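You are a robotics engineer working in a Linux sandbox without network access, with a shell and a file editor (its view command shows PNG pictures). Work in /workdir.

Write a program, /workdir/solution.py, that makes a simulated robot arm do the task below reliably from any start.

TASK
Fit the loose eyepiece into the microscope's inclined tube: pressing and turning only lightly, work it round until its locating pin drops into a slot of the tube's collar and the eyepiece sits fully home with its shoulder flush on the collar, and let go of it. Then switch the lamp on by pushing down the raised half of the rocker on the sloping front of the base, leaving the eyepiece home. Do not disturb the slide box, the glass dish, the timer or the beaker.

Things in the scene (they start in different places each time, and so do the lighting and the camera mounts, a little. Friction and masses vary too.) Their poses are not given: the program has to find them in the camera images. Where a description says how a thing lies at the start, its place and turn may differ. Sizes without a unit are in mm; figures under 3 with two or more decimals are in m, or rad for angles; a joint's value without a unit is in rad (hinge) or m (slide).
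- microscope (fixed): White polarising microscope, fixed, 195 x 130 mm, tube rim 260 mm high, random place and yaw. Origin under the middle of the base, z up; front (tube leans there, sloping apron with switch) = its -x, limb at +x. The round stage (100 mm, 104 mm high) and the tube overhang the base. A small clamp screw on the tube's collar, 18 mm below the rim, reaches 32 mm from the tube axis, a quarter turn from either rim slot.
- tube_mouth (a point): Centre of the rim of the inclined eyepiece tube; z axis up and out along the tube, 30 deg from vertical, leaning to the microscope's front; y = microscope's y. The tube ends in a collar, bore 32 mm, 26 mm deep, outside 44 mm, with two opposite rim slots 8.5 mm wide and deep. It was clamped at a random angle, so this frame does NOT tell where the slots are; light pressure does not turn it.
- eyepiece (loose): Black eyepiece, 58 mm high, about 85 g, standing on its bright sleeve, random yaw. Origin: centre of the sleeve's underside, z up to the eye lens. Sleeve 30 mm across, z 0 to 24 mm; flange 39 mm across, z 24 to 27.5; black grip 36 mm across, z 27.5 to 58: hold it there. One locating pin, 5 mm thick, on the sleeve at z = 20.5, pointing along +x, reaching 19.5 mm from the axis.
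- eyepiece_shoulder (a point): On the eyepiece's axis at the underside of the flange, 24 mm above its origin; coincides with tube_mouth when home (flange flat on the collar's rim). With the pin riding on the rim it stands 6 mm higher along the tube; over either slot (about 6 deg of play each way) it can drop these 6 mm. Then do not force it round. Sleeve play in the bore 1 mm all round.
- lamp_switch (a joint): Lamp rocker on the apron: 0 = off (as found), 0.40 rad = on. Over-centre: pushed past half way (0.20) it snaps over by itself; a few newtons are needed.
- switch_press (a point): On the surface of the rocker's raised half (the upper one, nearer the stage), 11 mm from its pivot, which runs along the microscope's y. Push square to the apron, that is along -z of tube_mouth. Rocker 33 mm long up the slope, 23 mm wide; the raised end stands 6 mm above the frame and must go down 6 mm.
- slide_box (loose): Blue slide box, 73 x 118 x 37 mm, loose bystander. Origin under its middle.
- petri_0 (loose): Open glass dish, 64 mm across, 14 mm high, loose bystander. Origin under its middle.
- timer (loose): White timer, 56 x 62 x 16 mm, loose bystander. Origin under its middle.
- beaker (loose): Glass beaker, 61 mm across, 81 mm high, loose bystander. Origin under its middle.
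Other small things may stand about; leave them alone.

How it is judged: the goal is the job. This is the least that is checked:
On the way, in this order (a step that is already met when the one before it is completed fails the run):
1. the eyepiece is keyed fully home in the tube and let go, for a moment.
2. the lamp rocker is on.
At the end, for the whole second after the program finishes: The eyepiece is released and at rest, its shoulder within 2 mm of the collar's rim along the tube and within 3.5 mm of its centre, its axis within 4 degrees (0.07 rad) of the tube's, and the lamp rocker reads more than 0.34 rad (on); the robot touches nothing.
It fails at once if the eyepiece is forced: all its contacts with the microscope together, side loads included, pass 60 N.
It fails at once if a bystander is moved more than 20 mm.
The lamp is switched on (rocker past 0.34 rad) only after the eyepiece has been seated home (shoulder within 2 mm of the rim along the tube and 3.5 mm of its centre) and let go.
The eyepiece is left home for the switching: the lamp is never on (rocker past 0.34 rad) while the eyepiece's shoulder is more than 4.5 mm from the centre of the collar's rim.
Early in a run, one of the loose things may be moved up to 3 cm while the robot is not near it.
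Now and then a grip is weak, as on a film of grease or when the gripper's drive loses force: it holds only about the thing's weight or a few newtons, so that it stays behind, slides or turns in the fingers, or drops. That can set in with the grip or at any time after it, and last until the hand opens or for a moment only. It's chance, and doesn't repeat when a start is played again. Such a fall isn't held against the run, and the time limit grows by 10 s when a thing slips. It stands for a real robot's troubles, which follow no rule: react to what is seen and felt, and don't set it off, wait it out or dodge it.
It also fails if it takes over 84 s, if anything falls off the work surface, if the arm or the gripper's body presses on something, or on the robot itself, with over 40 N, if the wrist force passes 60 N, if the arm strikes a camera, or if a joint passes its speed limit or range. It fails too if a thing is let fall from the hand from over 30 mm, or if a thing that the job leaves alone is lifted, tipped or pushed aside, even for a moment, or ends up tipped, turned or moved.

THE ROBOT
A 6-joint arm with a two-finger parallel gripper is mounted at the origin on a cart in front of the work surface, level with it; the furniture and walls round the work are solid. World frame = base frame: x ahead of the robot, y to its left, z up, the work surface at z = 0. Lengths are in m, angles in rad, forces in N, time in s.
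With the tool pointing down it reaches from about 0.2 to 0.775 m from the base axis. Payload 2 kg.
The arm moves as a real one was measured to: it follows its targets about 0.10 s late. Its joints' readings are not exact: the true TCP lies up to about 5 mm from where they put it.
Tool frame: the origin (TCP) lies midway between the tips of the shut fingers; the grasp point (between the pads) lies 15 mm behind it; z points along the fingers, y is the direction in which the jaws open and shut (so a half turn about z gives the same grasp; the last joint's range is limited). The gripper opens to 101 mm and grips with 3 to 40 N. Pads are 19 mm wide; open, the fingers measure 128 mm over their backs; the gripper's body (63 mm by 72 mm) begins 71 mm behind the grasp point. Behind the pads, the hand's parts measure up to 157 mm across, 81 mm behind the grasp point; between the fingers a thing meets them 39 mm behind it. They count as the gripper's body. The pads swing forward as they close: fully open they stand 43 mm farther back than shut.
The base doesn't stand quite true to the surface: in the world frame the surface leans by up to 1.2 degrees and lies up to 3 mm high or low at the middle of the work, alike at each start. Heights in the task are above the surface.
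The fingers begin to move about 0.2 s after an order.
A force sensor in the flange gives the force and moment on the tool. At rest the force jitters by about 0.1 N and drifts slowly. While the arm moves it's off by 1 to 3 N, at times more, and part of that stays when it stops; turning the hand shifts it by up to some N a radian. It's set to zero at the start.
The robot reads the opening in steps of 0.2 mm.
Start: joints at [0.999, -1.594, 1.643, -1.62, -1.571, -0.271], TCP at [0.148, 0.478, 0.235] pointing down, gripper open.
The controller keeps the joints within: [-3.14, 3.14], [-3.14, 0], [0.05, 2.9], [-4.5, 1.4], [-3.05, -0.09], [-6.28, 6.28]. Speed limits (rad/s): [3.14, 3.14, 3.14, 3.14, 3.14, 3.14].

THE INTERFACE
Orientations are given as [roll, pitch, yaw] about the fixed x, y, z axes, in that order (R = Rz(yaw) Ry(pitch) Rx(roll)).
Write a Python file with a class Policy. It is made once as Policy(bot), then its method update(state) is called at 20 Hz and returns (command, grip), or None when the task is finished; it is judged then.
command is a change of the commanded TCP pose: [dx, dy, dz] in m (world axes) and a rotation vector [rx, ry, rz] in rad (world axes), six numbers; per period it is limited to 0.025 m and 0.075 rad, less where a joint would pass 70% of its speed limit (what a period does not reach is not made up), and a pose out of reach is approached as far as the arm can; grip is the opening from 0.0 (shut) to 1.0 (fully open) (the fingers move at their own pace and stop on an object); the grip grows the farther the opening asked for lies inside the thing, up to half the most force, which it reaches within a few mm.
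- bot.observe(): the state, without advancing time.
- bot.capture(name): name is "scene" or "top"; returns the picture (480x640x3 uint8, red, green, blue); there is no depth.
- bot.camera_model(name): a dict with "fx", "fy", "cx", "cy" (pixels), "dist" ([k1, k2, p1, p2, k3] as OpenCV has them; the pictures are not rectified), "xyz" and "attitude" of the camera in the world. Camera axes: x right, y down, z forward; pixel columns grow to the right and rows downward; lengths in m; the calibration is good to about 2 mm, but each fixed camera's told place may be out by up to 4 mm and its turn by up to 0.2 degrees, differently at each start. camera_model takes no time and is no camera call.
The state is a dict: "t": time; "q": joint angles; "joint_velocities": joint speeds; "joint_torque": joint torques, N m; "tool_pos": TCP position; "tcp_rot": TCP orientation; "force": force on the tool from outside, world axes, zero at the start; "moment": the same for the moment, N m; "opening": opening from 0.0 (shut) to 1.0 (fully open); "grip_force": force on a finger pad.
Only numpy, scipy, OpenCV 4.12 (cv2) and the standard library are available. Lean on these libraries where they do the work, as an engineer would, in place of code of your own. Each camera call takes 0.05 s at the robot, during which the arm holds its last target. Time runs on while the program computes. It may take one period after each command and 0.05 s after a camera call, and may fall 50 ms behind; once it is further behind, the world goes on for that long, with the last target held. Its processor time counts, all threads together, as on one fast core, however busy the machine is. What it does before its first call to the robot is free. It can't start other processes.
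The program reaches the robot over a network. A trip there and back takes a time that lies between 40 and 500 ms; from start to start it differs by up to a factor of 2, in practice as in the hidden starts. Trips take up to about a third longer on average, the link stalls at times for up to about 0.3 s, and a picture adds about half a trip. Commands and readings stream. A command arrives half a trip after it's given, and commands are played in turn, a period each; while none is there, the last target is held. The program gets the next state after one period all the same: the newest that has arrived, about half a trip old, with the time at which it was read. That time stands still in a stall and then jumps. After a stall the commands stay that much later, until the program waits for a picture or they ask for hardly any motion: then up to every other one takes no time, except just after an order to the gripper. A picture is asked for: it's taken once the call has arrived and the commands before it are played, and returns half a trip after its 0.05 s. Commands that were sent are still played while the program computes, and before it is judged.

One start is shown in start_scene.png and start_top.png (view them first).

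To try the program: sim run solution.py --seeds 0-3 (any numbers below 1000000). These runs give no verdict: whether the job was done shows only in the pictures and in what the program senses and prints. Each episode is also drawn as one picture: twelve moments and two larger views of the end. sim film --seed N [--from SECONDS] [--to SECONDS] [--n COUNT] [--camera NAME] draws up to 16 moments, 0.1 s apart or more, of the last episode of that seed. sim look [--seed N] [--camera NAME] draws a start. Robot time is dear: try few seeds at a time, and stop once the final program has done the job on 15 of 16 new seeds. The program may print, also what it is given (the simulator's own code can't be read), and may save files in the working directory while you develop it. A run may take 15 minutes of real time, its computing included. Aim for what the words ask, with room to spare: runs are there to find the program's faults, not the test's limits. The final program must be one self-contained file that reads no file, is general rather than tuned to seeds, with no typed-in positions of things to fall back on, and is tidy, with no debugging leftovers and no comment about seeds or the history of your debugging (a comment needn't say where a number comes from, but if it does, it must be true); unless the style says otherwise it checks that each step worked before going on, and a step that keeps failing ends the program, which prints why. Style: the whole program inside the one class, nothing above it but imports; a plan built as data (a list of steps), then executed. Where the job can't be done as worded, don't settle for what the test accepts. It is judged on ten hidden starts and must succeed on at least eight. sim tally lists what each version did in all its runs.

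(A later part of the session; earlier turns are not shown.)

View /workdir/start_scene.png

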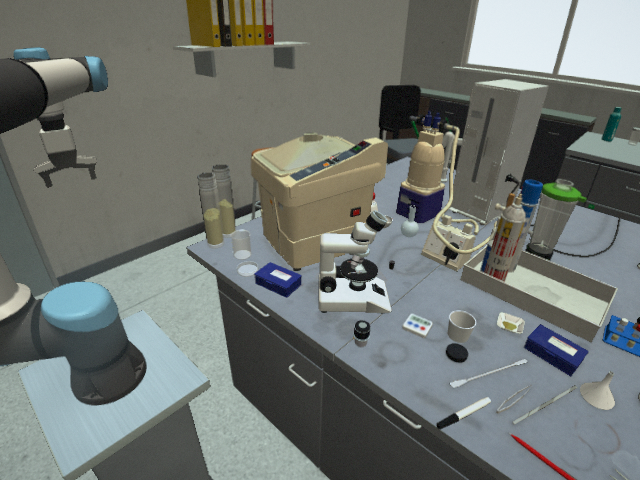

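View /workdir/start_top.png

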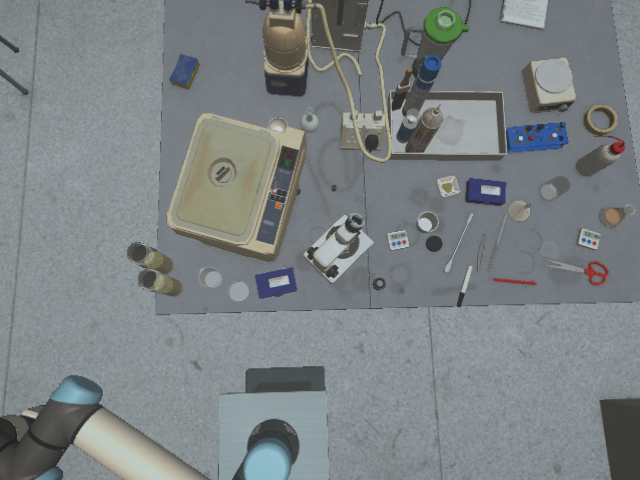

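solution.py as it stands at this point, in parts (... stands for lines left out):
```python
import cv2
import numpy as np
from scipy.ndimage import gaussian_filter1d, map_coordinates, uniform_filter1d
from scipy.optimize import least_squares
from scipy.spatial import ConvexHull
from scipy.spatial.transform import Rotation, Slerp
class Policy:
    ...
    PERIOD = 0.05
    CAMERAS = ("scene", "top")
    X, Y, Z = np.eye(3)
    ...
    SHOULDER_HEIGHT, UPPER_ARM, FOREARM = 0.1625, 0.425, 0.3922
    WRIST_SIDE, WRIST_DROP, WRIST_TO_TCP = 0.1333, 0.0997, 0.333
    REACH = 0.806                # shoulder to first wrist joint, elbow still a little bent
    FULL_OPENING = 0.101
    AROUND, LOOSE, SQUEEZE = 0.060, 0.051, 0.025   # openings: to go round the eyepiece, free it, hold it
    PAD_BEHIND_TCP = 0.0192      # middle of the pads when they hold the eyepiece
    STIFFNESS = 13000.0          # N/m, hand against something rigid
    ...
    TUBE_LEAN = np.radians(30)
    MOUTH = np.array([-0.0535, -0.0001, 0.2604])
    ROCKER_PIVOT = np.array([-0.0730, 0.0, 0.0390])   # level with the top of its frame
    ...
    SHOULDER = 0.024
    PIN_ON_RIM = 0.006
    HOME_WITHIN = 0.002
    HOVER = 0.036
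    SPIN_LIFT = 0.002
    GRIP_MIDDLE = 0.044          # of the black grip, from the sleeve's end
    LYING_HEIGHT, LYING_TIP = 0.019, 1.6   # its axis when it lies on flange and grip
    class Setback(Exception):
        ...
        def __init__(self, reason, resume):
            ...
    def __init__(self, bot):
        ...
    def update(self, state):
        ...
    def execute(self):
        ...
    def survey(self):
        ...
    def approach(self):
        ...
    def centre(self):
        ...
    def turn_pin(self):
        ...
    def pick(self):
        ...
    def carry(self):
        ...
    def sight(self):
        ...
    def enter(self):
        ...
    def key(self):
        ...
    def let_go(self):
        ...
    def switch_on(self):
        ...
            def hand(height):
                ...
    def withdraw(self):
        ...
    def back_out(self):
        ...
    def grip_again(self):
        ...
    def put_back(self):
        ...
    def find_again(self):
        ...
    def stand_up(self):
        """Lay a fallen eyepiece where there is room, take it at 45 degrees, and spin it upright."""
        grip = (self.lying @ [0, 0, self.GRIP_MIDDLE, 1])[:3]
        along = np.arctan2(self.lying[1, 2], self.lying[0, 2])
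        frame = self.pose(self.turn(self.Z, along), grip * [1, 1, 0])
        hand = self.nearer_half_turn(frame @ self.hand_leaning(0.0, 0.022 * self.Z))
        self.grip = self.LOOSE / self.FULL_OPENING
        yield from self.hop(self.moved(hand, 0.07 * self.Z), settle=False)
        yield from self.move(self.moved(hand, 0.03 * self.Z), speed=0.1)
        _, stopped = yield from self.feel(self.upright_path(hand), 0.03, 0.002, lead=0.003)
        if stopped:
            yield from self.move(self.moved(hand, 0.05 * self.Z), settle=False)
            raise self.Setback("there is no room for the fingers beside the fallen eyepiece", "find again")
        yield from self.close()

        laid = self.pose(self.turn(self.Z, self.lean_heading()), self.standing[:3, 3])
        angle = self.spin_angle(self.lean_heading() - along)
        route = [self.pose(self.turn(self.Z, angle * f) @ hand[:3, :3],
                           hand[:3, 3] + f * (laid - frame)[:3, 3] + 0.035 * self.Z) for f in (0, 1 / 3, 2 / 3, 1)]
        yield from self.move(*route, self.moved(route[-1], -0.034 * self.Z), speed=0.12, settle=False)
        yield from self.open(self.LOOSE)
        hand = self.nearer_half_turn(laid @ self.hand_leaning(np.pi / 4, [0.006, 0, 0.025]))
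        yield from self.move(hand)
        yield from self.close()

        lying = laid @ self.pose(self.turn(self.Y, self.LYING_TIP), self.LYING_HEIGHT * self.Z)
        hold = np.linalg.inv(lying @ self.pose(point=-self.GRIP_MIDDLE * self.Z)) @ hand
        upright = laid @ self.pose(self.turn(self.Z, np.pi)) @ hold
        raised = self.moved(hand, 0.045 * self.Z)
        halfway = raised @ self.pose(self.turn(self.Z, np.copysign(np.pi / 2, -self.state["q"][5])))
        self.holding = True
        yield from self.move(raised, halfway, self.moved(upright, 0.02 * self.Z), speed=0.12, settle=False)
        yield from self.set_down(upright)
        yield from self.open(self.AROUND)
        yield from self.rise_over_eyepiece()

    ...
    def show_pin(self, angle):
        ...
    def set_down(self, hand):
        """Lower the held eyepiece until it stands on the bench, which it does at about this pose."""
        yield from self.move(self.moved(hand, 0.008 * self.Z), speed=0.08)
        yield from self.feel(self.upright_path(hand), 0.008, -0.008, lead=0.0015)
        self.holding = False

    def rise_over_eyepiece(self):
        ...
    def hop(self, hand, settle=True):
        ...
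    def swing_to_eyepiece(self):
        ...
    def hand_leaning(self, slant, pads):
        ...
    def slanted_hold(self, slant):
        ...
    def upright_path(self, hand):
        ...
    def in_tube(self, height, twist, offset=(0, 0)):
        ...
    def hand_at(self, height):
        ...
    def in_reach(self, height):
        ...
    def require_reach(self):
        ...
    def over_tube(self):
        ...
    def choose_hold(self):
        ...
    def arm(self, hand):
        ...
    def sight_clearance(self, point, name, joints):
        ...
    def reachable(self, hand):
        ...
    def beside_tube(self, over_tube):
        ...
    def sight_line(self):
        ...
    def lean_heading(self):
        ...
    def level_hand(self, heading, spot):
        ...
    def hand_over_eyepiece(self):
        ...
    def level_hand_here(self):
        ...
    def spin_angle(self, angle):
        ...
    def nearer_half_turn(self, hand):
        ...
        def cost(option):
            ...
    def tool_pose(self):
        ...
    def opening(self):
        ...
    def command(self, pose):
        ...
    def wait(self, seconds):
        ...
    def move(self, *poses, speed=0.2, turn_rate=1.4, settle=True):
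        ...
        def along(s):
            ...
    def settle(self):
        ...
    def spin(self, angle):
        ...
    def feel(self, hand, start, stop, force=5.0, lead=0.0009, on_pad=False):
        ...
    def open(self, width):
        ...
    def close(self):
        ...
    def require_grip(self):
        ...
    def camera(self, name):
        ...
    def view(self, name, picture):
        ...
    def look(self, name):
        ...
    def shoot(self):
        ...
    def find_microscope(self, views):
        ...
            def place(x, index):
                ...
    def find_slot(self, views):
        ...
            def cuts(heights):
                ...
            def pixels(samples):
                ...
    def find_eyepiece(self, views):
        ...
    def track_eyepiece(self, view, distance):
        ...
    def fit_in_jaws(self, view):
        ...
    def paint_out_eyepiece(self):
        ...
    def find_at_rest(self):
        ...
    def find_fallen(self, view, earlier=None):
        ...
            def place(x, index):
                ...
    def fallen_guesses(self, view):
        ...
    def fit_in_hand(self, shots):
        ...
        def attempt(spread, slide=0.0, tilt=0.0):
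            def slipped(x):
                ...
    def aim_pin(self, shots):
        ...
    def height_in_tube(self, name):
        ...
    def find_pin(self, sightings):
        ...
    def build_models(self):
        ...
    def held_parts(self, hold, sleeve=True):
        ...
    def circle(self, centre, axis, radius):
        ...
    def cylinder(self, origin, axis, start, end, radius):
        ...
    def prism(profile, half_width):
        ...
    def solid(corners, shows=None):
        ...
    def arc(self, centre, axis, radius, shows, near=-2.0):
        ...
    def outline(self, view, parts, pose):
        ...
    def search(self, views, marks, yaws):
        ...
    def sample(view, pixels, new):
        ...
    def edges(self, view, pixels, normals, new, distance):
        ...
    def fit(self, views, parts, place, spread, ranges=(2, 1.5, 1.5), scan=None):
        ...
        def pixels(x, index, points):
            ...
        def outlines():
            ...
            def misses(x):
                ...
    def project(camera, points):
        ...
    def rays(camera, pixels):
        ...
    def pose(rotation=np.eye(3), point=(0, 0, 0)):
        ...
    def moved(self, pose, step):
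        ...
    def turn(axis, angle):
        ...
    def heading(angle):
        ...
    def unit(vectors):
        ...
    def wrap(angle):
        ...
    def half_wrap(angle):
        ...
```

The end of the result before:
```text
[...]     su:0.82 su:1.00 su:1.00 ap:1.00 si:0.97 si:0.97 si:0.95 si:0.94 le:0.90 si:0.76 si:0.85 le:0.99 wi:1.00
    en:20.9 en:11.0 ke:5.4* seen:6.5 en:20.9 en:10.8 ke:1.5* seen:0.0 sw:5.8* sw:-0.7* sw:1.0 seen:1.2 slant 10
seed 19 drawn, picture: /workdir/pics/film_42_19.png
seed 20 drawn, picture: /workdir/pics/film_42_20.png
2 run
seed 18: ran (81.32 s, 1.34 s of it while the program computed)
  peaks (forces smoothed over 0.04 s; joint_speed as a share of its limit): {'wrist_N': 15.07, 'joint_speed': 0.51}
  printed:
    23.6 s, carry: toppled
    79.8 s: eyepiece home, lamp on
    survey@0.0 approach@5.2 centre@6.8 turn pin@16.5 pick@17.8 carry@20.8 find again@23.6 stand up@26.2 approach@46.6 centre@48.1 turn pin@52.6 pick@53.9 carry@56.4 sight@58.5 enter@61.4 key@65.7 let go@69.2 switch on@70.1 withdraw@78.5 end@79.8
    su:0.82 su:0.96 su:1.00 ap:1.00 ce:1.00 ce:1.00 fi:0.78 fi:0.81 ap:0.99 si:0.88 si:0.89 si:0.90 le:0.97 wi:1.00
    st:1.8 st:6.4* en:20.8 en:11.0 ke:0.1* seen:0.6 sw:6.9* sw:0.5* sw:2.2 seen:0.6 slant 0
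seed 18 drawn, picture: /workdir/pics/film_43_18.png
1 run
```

```bash
cd /workdir; python3 - <<'E'
t=open('solution.py').read()
def sub(a,b):
    global t
    assert a in t,a
    t=t.replace(a,b)
sub("self.moved(hand, 0.008 * self.Z), speed=0.08","self.moved(hand, 0.013 * self.Z), speed=0.08")
sub("0.008, -0.008, lead=0.0015","0.013, -0.008, lead=0.0018")
sub("self.moved(upright, 0.02 * self.Z)","self.moved(upright, 0.024 * self.Z)")
open('solution.py','w').write(t)
E
sed -n 268,640p solution.py
```

```bash
cd /workdir; sim run solution.py --seeds 100-103
```

```text

    # ------------------------------------------------------------------ steps after a setback

    def back_out(self):
        """Draw the eyepiece out along the tube, to measure it afresh."""
        yield from self.move(self.hand_at(self.HOVER), speed=0.03, turn_rate=0.3, settle=False)
        self.offset = np.zeros(2)

    def grip_again(self):
        """Take a fresh grip on the eyepiece that rests in the tube, askew on its pin."""
        yield from self.open(self.AROUND)
        self.hold = self.picked_hold
        if np.linalg.norm((self.hand_at(self.height) - self.target)[:3, 3]) > 0.02:
            yield from self.move(self.hand_at(self.HOVER), speed=0.08, settle=False)
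        yield from self.move(self.hand_at(self.height), speed=0.03)
        yield from self.close()
        self.holding = True

    def put_back(self):
        """Stand the eyepiece where it was picked up."""
        away = self.beside_tube(self.moved(self.target, 0.02 * self.Z))
        hand = self.picked_at @ self.hold
        yield from self.move(away, self.moved(hand, 0.06 * self.Z), speed=0.25, settle=False)
        yield from self.set_down(hand)

    def find_again(self):
        """Look for an eyepiece that got away: in the tube, under the hand, then all over the bench."""
        self.holding = False
        if np.linalg.norm(self.target[:3, 3] - self.tube[:3, 3]) < 0.1:
            yield from self.open(self.FULL_OPENING)
            if self.height_in_tube("scene") is not None:
                return "let go"
        self.grip = self.AROUND / self.FULL_OPENING
        yield from self.wait(0.4)
        found = None
        if self.target[2, 3] < 0.12:
            yield from self.rise_over_eyepiece()
            found = self.find_at_rest()
        if found is None:
            aloft = 0.5 * self.unit(self.standing[:3, 3]) + 0.32 * self.Z
            yield from self.hop(self.level_hand(self.sight_line() + np.pi / 2, aloft))
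            found = self.find_at_rest()
        if found is None:
            raise self.Setback("the eyepiece is not to be seen at rest on the bench", "find again")
        x, y, _, _ = np.linalg.solve(self.microscope, found @ [0, 0, self.GRIP_MIDDLE, 1])
        if -0.125 < x < 0.14 and abs(y) < 0.105:
            raise self.Setback("the eyepiece lies too close to the microscope for the hand", None)
        if found[2, 2] < 0.5:
            self.lying = found
            return "stand up"
        self.standing = self.pose(point=found[:3, 3] * [1, 1, 0])
        yield from self.hop(self.hand_over_eyepiece())

    def stand_up(self):
        """Lay a fallen eyepiece where there is room, take it at 45 degrees, and spin it upright."""
        grip = (self.lying @ [0, 0, self.GRIP_MIDDLE, 1])[:3]
        along = np.arctan2(self.lying[1, 2], self.lying[0, 2])
        frame = self.pose(self.turn(self.Z, along), grip * [1, 1, 0])
        hand = self.nearer_half_turn(frame @ self.hand_leaning(0.0, 0.022 * self.Z))
        self.grip = self.LOOSE / self.FULL_OPENING
        yield from self.hop(self.moved(hand, 0.07 * self.Z), settle=False)
        yield from self.move(self.moved(hand, 0.03 * self.Z), speed=0.1)
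        _, stopped = yield from self.feel(self.upright_path(hand), 0.03, 0.002, lead=0.003)
        if stopped:
            yield from self.move(self.moved(hand, 0.05 * self.Z), settle=False)
            raise self.Setback("there is no room for the fingers beside the fallen eyepiece", "find again")
        yield from self.close()

        laid = self.pose(self.turn(self.Z, self.lean_heading()), self.standing[:3, 3])
        angle = self.spin_angle(self.lean_heading() - along)
        route = [self.pose(self.turn(self.Z, angle * f) @ hand[:3, :3],
                           hand[:3, 3] + f * (laid - frame)[:3, 3] + 0.035 * self.Z) for f in (0, 1 / 3, 2 / 3, 1)]
        yield from self.move(*route, self.moved(route[-1], -0.034 * self.Z), speed=0.12, settle=False)
        yield from self.open(self.LOOSE)
        hand = self.nearer_half_turn(laid @ self.hand_leaning(np.pi / 4, [0.006, 0, 0.025]))
        yield from self.move(hand)
        yield from self.close()

        lying = laid @ self.pose(self.turn(self.Y, self.LYING_TIP), self.LYING_HEIGHT * self.Z)
        hold = np.linalg.inv(lying @ self.pose(point=-self.GRIP_MIDDLE * self.Z)) @ hand
        upright = laid @ self.pose(self.turn(self.Z, np.pi)) @ hold
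        raised = self.moved(hand, 0.045 * self.Z)
        halfway = raised @ self.pose(self.turn(self.Z, np.copysign(np.pi / 2, -self.state["q"][5])))
        self.holding = True
        yield from self.move(raised, halfway, self.moved(upright, 0.024 * self.Z), speed=0.12, settle=False)
        yield from self.set_down(upright)
        yield from self.open(self.AROUND)
        yield from self.rise_over_eyepiece()

    # ------------------------------------------------------------------ moves that steps share

    def show_pin(self, angle):
        """Unless the pin has been seen already, turn the held eyepiece and look for it."""
        if self.pin is None:
            yield from self.spin(angle)
            yield from self.settle()
            view = self.look("scene")
            self.pin = self.find_pin([(view, self.fit_in_jaws(view))])

    def set_down(self, hand):
        """Lower the held eyepiece until it stands on the bench, which it does at about this pose."""
        yield from self.move(self.moved(hand, 0.013 * self.Z), speed=0.08)
        yield from self.feel(self.upright_path(hand), 0.013, -0.008, lead=0.0018)
        self.holding = False

    def rise_over_eyepiece(self):
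        yield from self.move(self.moved(self.target, 0.04 * self.Z), self.hand_over_eyepiece())

    def hop(self, hand, settle=True):
        """Go to a pose over the bench; unless it is close by, pass above the microscope's height."""
        way = []
        if np.linalg.norm((hand - self.target)[:2, 3]) > 0.04 or abs(hand - self.target)[2, 3] > 0.1:
            way = [self.reachable(self.pose(p[:3, :3], [*p[:2, 3], 0.33])) for p in (self.target, hand)]
        yield from self.move(*way, hand, speed=0.35, settle=settle)

    def swing_to_eyepiece(self):
        """Swing round the base, high above the bench, to a place over the eyepiece."""
        here, there = self.target[:3, 3], self.standing[:3, 3]
        start, end = np.arctan2(here[1], here[0]), np.arctan2(there[1], there[0])
        hand = self.hand_over_eyepiece()
        turn = Slerp([0, 1], Rotation.from_matrix([self.target[:3, :3], hand[:3, :3]]))
        arc = [self.pose(turn(f).as_matrix(), 0.38 * self.heading(start + f * (end - start)) + 0.38 * self.Z)
               for f in (0.3, 0.55, 0.8)]
        self.grip = self.AROUND / self.FULL_OPENING
        yield from self.move(*arc, self.moved(hand, 0.2 * self.Z), hand, speed=0.45)

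    # ------------------------------------------------------------------ choosing poses

    def hand_leaning(self, slant, pads):
        """A hand that points down but leans towards +x, the middle of its pads at a point."""
        back = np.array([np.sin(slant), 0.0, np.cos(slant)])
        return self.pose(np.c_[np.cross(self.Y, -back), self.Y, -back], pads - self.PAD_BEHIND_TCP * back)

    def slanted_hold(self, slant):
        """The hand in the eyepiece's frame, its pads' lowest corner 5 mm clear of the flange."""
        return self.hand_leaning(slant, (0.0325 + 0.015 * np.cos(slant) + 0.0095 * np.sin(slant)) * self.Z)

    def upright_path(self, hand):
        return lambda height: self.moved(hand, height * self.Z)

    def in_tube(self, height, twist, offset=(0, 0)):
        """The eyepiece's pose in line with the tube, as the cameras would see it."""
        return self.tube @ self.pose(self.turn(self.Z, twist), [*offset, height - self.SHOULDER])

    def hand_at(self, height):
        """The hand's pose that holds the eyepiece in line with the tube at this height."""
        return self.moved(self.in_tube(height, self.twist, self.offset) @ self.hold, -self.shift)

    def in_reach(self, height):
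        return self.arm(self.hand_at(height))[0] < self.REACH + 0.008

    def require_reach(self):
        if not self.in_reach(self.HOVER):
            raise self.Setback("the eyepiece has turned too far in the fingers", "put back")

    def over_tube(self):
        """A hand pose with room under it for an eyepiece that hangs lower than it should."""
        hover = self.hand_at(self.HOVER)
        return self.moved(hover, 0.03 * self.Z - 0.025 * self.unit(hover[:3, 3] * [1, 1, 0]))

    def choose_hold(self):
        """The least slant, and its twist round the tube, that is in reach and leaves both cameras a view."""
        mouth = self.tube[:3, 3]
        ray = self.tube[:3, :3].T @ (self.cameras["scene"]["xyz"] - mouth)
        bearing = np.arctan2(ray[1], ray[0])
        options = []
        for slant in np.radians(np.arange(0, 36, 5)):
            hold = self.slanted_hold(slant)
            for twist in bearing + np.radians(np.arange(-105, 46, 15)):
                reach, joints = self.arm(self.in_tube(self.HOVER, twist) @ hold)
                reach = max(reach, *(self.arm(self.in_tube(0.008, twist + a) @ hold)[0] for a in (-0.35, 0.35)))
                room = min(self.sight_clearance(mouth + 0.03 * self.Z, name, joints) for name in self.CAMERAS)
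                cost = 1000 * max(reach - self.REACH, 0) + 30 * max(0.03 - room, 0) + slant + abs(twist - bearing) / 10
                options.append((cost, slant, twist, reach))
        _, self.slant, self.best_twist, reach = min(options)
        if reach > self.REACH + 0.006:
            raise self.Setback("the tube is out of reach", None)
        # Of the two slots, take the one that leaves the pin on the side the cameras see.
        self.pin_wanted = self.half_wrap(self.slot - self.best_twist - 0.45) + 0.45

    def arm(self, hand):
        """How far the arm stretches for a hand pose, and the points its links run through."""
        axis = hand[:3, 2]
        wrist = hand[:3, 3] - self.WRIST_TO_TCP * axis
        pan = np.arctan2(wrist[1], wrist[0]) - np.arcsin(self.WRIST_SIDE / np.hypot(*wrist[:2]))
        left = self.heading(pan + np.pi / 2)
        second = wrist - self.WRIST_DROP * self.unit(np.cross(axis, left))
        first = second - self.WRIST_SIDE * left
        span = first - self.SHOULDER_HEIGHT * self.Z
        reach = np.linalg.norm(span)
        along = (reach ** 2 + self.UPPER_ARM ** 2 - self.FOREARM ** 2) / (2 * reach)
        rise = np.sqrt(max(self.UPPER_ARM ** 2 - along ** 2, 0.0))
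        elbow = self.SHOULDER_HEIGHT * self.Z + (along * span + rise * np.cross(span, left)) / reach
        return reach, np.array([hand[:3, 3] - 0.12 * axis, wrist, second, first, elbow])

    def sight_clearance(self, point, name, joints):
        """Room between the arm's links and a camera's line of sight to a point."""
        links = np.linspace(joints[:-1], joints[1:], 8).reshape(-1, 3)
        ray = self.unit(self.cameras[name]["xyz"] - point)
        return np.linalg.norm(np.cross(links - point, ray), axis=1).min() - 0.05

    def reachable(self, hand):
        """The pose, with the wrist tipped towards the base as far as reach demands."""
        hinge = self.unit(np.cross(hand[:3, 3], self.Z))
        for _ in range(30):
            if self.arm(hand)[0] < self.REACH - 0.01:
                break
            hand = self.pose(self.turn(hinge, 0.03) @ hand[:3, :3], hand[:3, 3])
        return hand

    def beside_tube(self, over_tube):
        """A waypoint between the eyepiece's place on the bench and a pose over the tube."""
        out = self.unit((self.picked_at[:3, 3] - over_tube[:3, 3]) * [1, 1, 0])
        turn = Slerp([0, 1], Rotation.from_matrix([(self.picked_at @ self.hold)[:3, :3], over_tube[:3, :3]]))
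        return self.reachable(self.pose(turn(0.7).as_matrix(), over_tube[:3, 3] + 0.11 * out))

    def sight_line(self):
        """Heading from the standing eyepiece to the scene camera."""
        ray = self.cameras["scene"]["xyz"] - self.standing[:3, 3]
        return np.arctan2(ray[1], ray[0])

    def lean_heading(self):
        """At the bench the hand leans away from the microscope and towards the robot's base."""
        spot = self.standing[:3, 3]
        away = self.unit(spot - self.microscope[:3, 3]) - 0.7 * self.unit(spot)
        return np.arctan2(away[1], away[0])

    def level_hand(self, heading, spot):
        """An upright hand round the eyepiece standing at a spot, its x along a heading."""
        return self.nearer_half_turn(self.pose(self.turn(self.Z, heading), spot) @ self.slanted_hold(0.0))

    def hand_over_eyepiece(self):
        """Ready to go down round the eyepiece, and high enough to leave it in the scene camera's sight."""
        return self.level_hand(self.sight_line() + np.pi / 2, self.standing[:3, 3] + 0.1 * self.Z)

    def level_hand_here(self):
        """The upright hand, turned as it is, at the height at which it grips the standing eyepiece."""
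        return self.pose(self.target[:3, :3], self.standing[:3, 3] + self.slanted_hold(0.0)[:3, 3])

    def spin_angle(self, angle):
        """The short way to turn the upright hand by this angle, unless that winds the last joint up."""
        angle = self.wrap(angle)
        return angle if abs(self.state["q"][5] - angle) < 4.0 else angle - 2 * np.pi * np.sign(angle)

    def nearer_half_turn(self, hand):
        """Of the two equal grasps, the one with less turning, keeping the last joint off its limits."""
        def cost(option):
            turn = Rotation.from_matrix(self.target[:3, :3].T @ option[:3, :3]).as_rotvec()[2]
            return abs(turn) + 2 * max(abs(self.state["q"][5] + turn) - 2.5, 0)
        return min(hand, hand @ self.pose(self.turn(self.Z, np.pi)), key=cost)

    # ------------------------------------------------------------------ motion

    def tool_pose(self):
        return self.pose(Rotation.from_euler("xyz", self.state["tcp_rot"]).as_matrix(), self.state["tool_pos"])

    def opening(self):
        return self.state["opening"] * self.FULL_OPENING

    def command(self, pose):
        """One period: send the hand to a pose, and watch that a held eyepiece stays held."""
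        turn = Rotation.from_matrix(pose[:3, :3] @ self.target[:3, :3].T).as_rotvec()
        step = np.r_[pose[:3, 3] - self.target[:3, 3], turn]
        self.target = pose
        yield step
        if self.holding and self.opening() < 0.030:
            self.holding = False
            raise self.Setback("the eyepiece slipped out of the fingers", "find again")

    def wait(self, seconds):
        for _ in range(round(seconds / self.PERIOD)):
            yield from self.command(self.target)

    def move(self, *poses, speed=0.2, turn_rate=1.4, settle=True):
        """Pass through the poses with rounded corners and eased ends."""
        keys = [self.target, *poses]
        knots = np.arange(len(keys))
        fine = np.linspace(0, len(poses), 6 * len(poses) + 1)
        places = np.array([key[:3, 3] for key in keys])
        turns = Slerp(knots, Rotation.from_matrix([key[:3, :3] for key in keys]))

        def along(s):
            return np.transpose([np.interp(s, knots, axis) for axis in places.T]), turns(s)

        points, rotations = along(fine)
        reach = np.array([self.arm(self.pose(r, p))[0] for r, p in zip(rotations.as_matrix(), points)])
        elbow = 2 * np.arccos(np.minimum(reach / (self.UPPER_ARM + self.FOREARM), 1.0))
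        times = np.max([np.linalg.norm(np.diff(points, axis=0), axis=1) / speed,
                        (rotations[1:] * rotations[:-1].inv()).magnitude() / turn_rate,
                        np.abs(np.diff(elbow)) / 1.3], axis=0)
        clock = np.r_[0, np.cumsum(times + 1e-6)]
        ease = int(np.clip(3 + 15 * speed, 3, 9)) | 1
        ticks = np.arange(-(ease // 2), np.ceil(clock[-1] / self.PERIOD) + ease // 2 + 1) * self.PERIOD
        points, rotations = along(np.interp(ticks, clock, fine))
        quats = rotations.as_quat()
        quats[1:] *= np.cumprod(np.sign(np.sum(quats[1:] * quats[:-1], axis=1)))[:, None]
        smooth = uniform_filter1d(np.c_[points, quats], ease, axis=0, mode="nearest")[1:]
        for row in smooth:
            yield from self.command(self.pose(Rotation.from_quat(row[3:]).as_matrix(), row[:3]))
        if settle:
            yield from self.settle()

    def settle(self):
        """Wait until the arm rests on its target; make up any travel the controller cut short."""
        goal = self.target
        for _ in range(2):
            for _ in range(35):
                error = np.linalg.inv(goal) @ self.tool_pose()
                distance, angle = np.linalg.norm(error[:3, 3]), Rotation.from_matrix(error[:3, :3]).magnitude()
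                if distance < 0.001 and angle < 0.005 and np.abs(self.state["joint_velocities"]).max() < 0.015:
                    return
                yield from self.command(goal)
            if distance < 0.003 and angle < 0.015:
                return
            self.target = self.tool_pose()
            yield from self.move(goal, speed=0.03, turn_rate=0.3, settle=False)
        raise self.Setback("the arm does not get to its target", None)

    def spin(self, angle):
        """Lift the upright hand a little off its gripping height and turn it about the vertical."""
        lifted = self.moved(self.level_hand_here(), self.SPIN_LIFT * self.Z)
        yield from self.move(*(self.pose(self.turn(self.Z, angle * f) @ lifted[:3, :3], lifted[:3, 3])
                               for f in (0, 1 / 3, 2 / 3, 1)), settle=False)

    def feel(self, hand, start, stop, force=5.0, lead=0.0009, on_pad=False):
        """Creep from hand(start) down to hand(stop), or until something pushes back.

        The command is never more than `lead` ahead of the last position read, so however late the
        readings are, the force stays small. Returns how far it got and whether it was stopped.
        """
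        origin = hand(0.0)[:3, 3]
        axis = hand(1.0)[:3, 3] - origin
        rest = []
        for _ in range(3):
            yield from self.command(self.target)
            rest.append(self.state["force"] @ axis)
        height = start
        while True:
            push = self.state["force"] @ axis - np.mean(rest)
            reached = (self.state["tool_pos"] - origin) @ axis
            if push > force or height < reached - lead - 0.002 or (on_pad and self.state["grip_force"] > 0.1):
                return reached, True
            if reached < stop:
                return reached, False
            allowed = reached - lead - max(push, 0) / self.STIFFNESS
            height = min(height - 0.00001, max(height - lead / 4, allowed))
            yield from self.command(hand(height))

    def open(self, width):
        self.grip = width / self.FULL_OPENING
        for _ in range(50):
            if abs(self.opening() - width) < 0.004:
                return
            yield from self.command(self.target)
        raise self.Setback("the gripper does not open", None)

    def close(self):
        """Close gently, so as not to knock the eyepiece, and check that the fingers stop on its grip."""
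        for asked in np.arange(self.opening(), self.SQUEEZE, -0.003):
            self.grip = asked / self.FULL_OPENING
            yield from self.command(self.target)
        self.grip = self.SQUEEZE / self.FULL_OPENING
        readings = []
        for _ in range(40):
            yield from self.command(self.target)
            readings.append(self.opening())
            if len(readings) > 2 and readings[-1] < 0.038 and np.ptp(readings[-3:]) < 0.0003:
                break
        self.require_grip()

    def require_grip(self):
        if not 0.032 < self.opening() < 0.038:
            raise self.Setback(f"the jaws stopped at {1000 * self.opening():.1f} mm", "find again")
```

```text
seed 100: ran (42.68 s, 0.84 s of it while the program computed)
  peaks (forces smoothed over 0.04 s; joint_speed as a share of its limit): {'wrist_N': 15.89, 'joint_speed': 0.56}
  printed:
    41.1 s: eyepiece home, lamp on
seed 101: ran (54.6 s, 0.73 s of it while the program computed)
  peaks (forces smoothed over 0.04 s; joint_speed as a share of its limit): {'wrist_N': 15.73, 'joint_speed': 0.49}
  printed:
    53.0 s: eyepiece home, lamp on
seed 102: ran (44.03 s, 0.78 s of it while the program computed)
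  peaks (forces smoothed over 0.04 s; joint_speed as a share of its limit): {'wrist_N': 27.52, 'joint_speed': 0.57}
  printed:
    42.4 s: eyepiece home, lamp on
seed 103: ran (45.12 s, 0.66 s of it while the program computed)
  peaks (forces smoothed over 0.04 s; joint_speed as a share of its limit): {'wrist_N': 15.27, 'joint_speed': 0.52}
  printed:
    43.6 s: eyepiece home, lamp on
seed 100 drawn, picture: /workdir/pics/film_47_100.png
seed 101 drawn, picture: /workdir/pics/film_47_101.png
seed 102 drawn, picture: /workdir/pics/film_47_102.png
seed 103 drawn, picture: /workdir/pics/film_47_103.png
4 run
```

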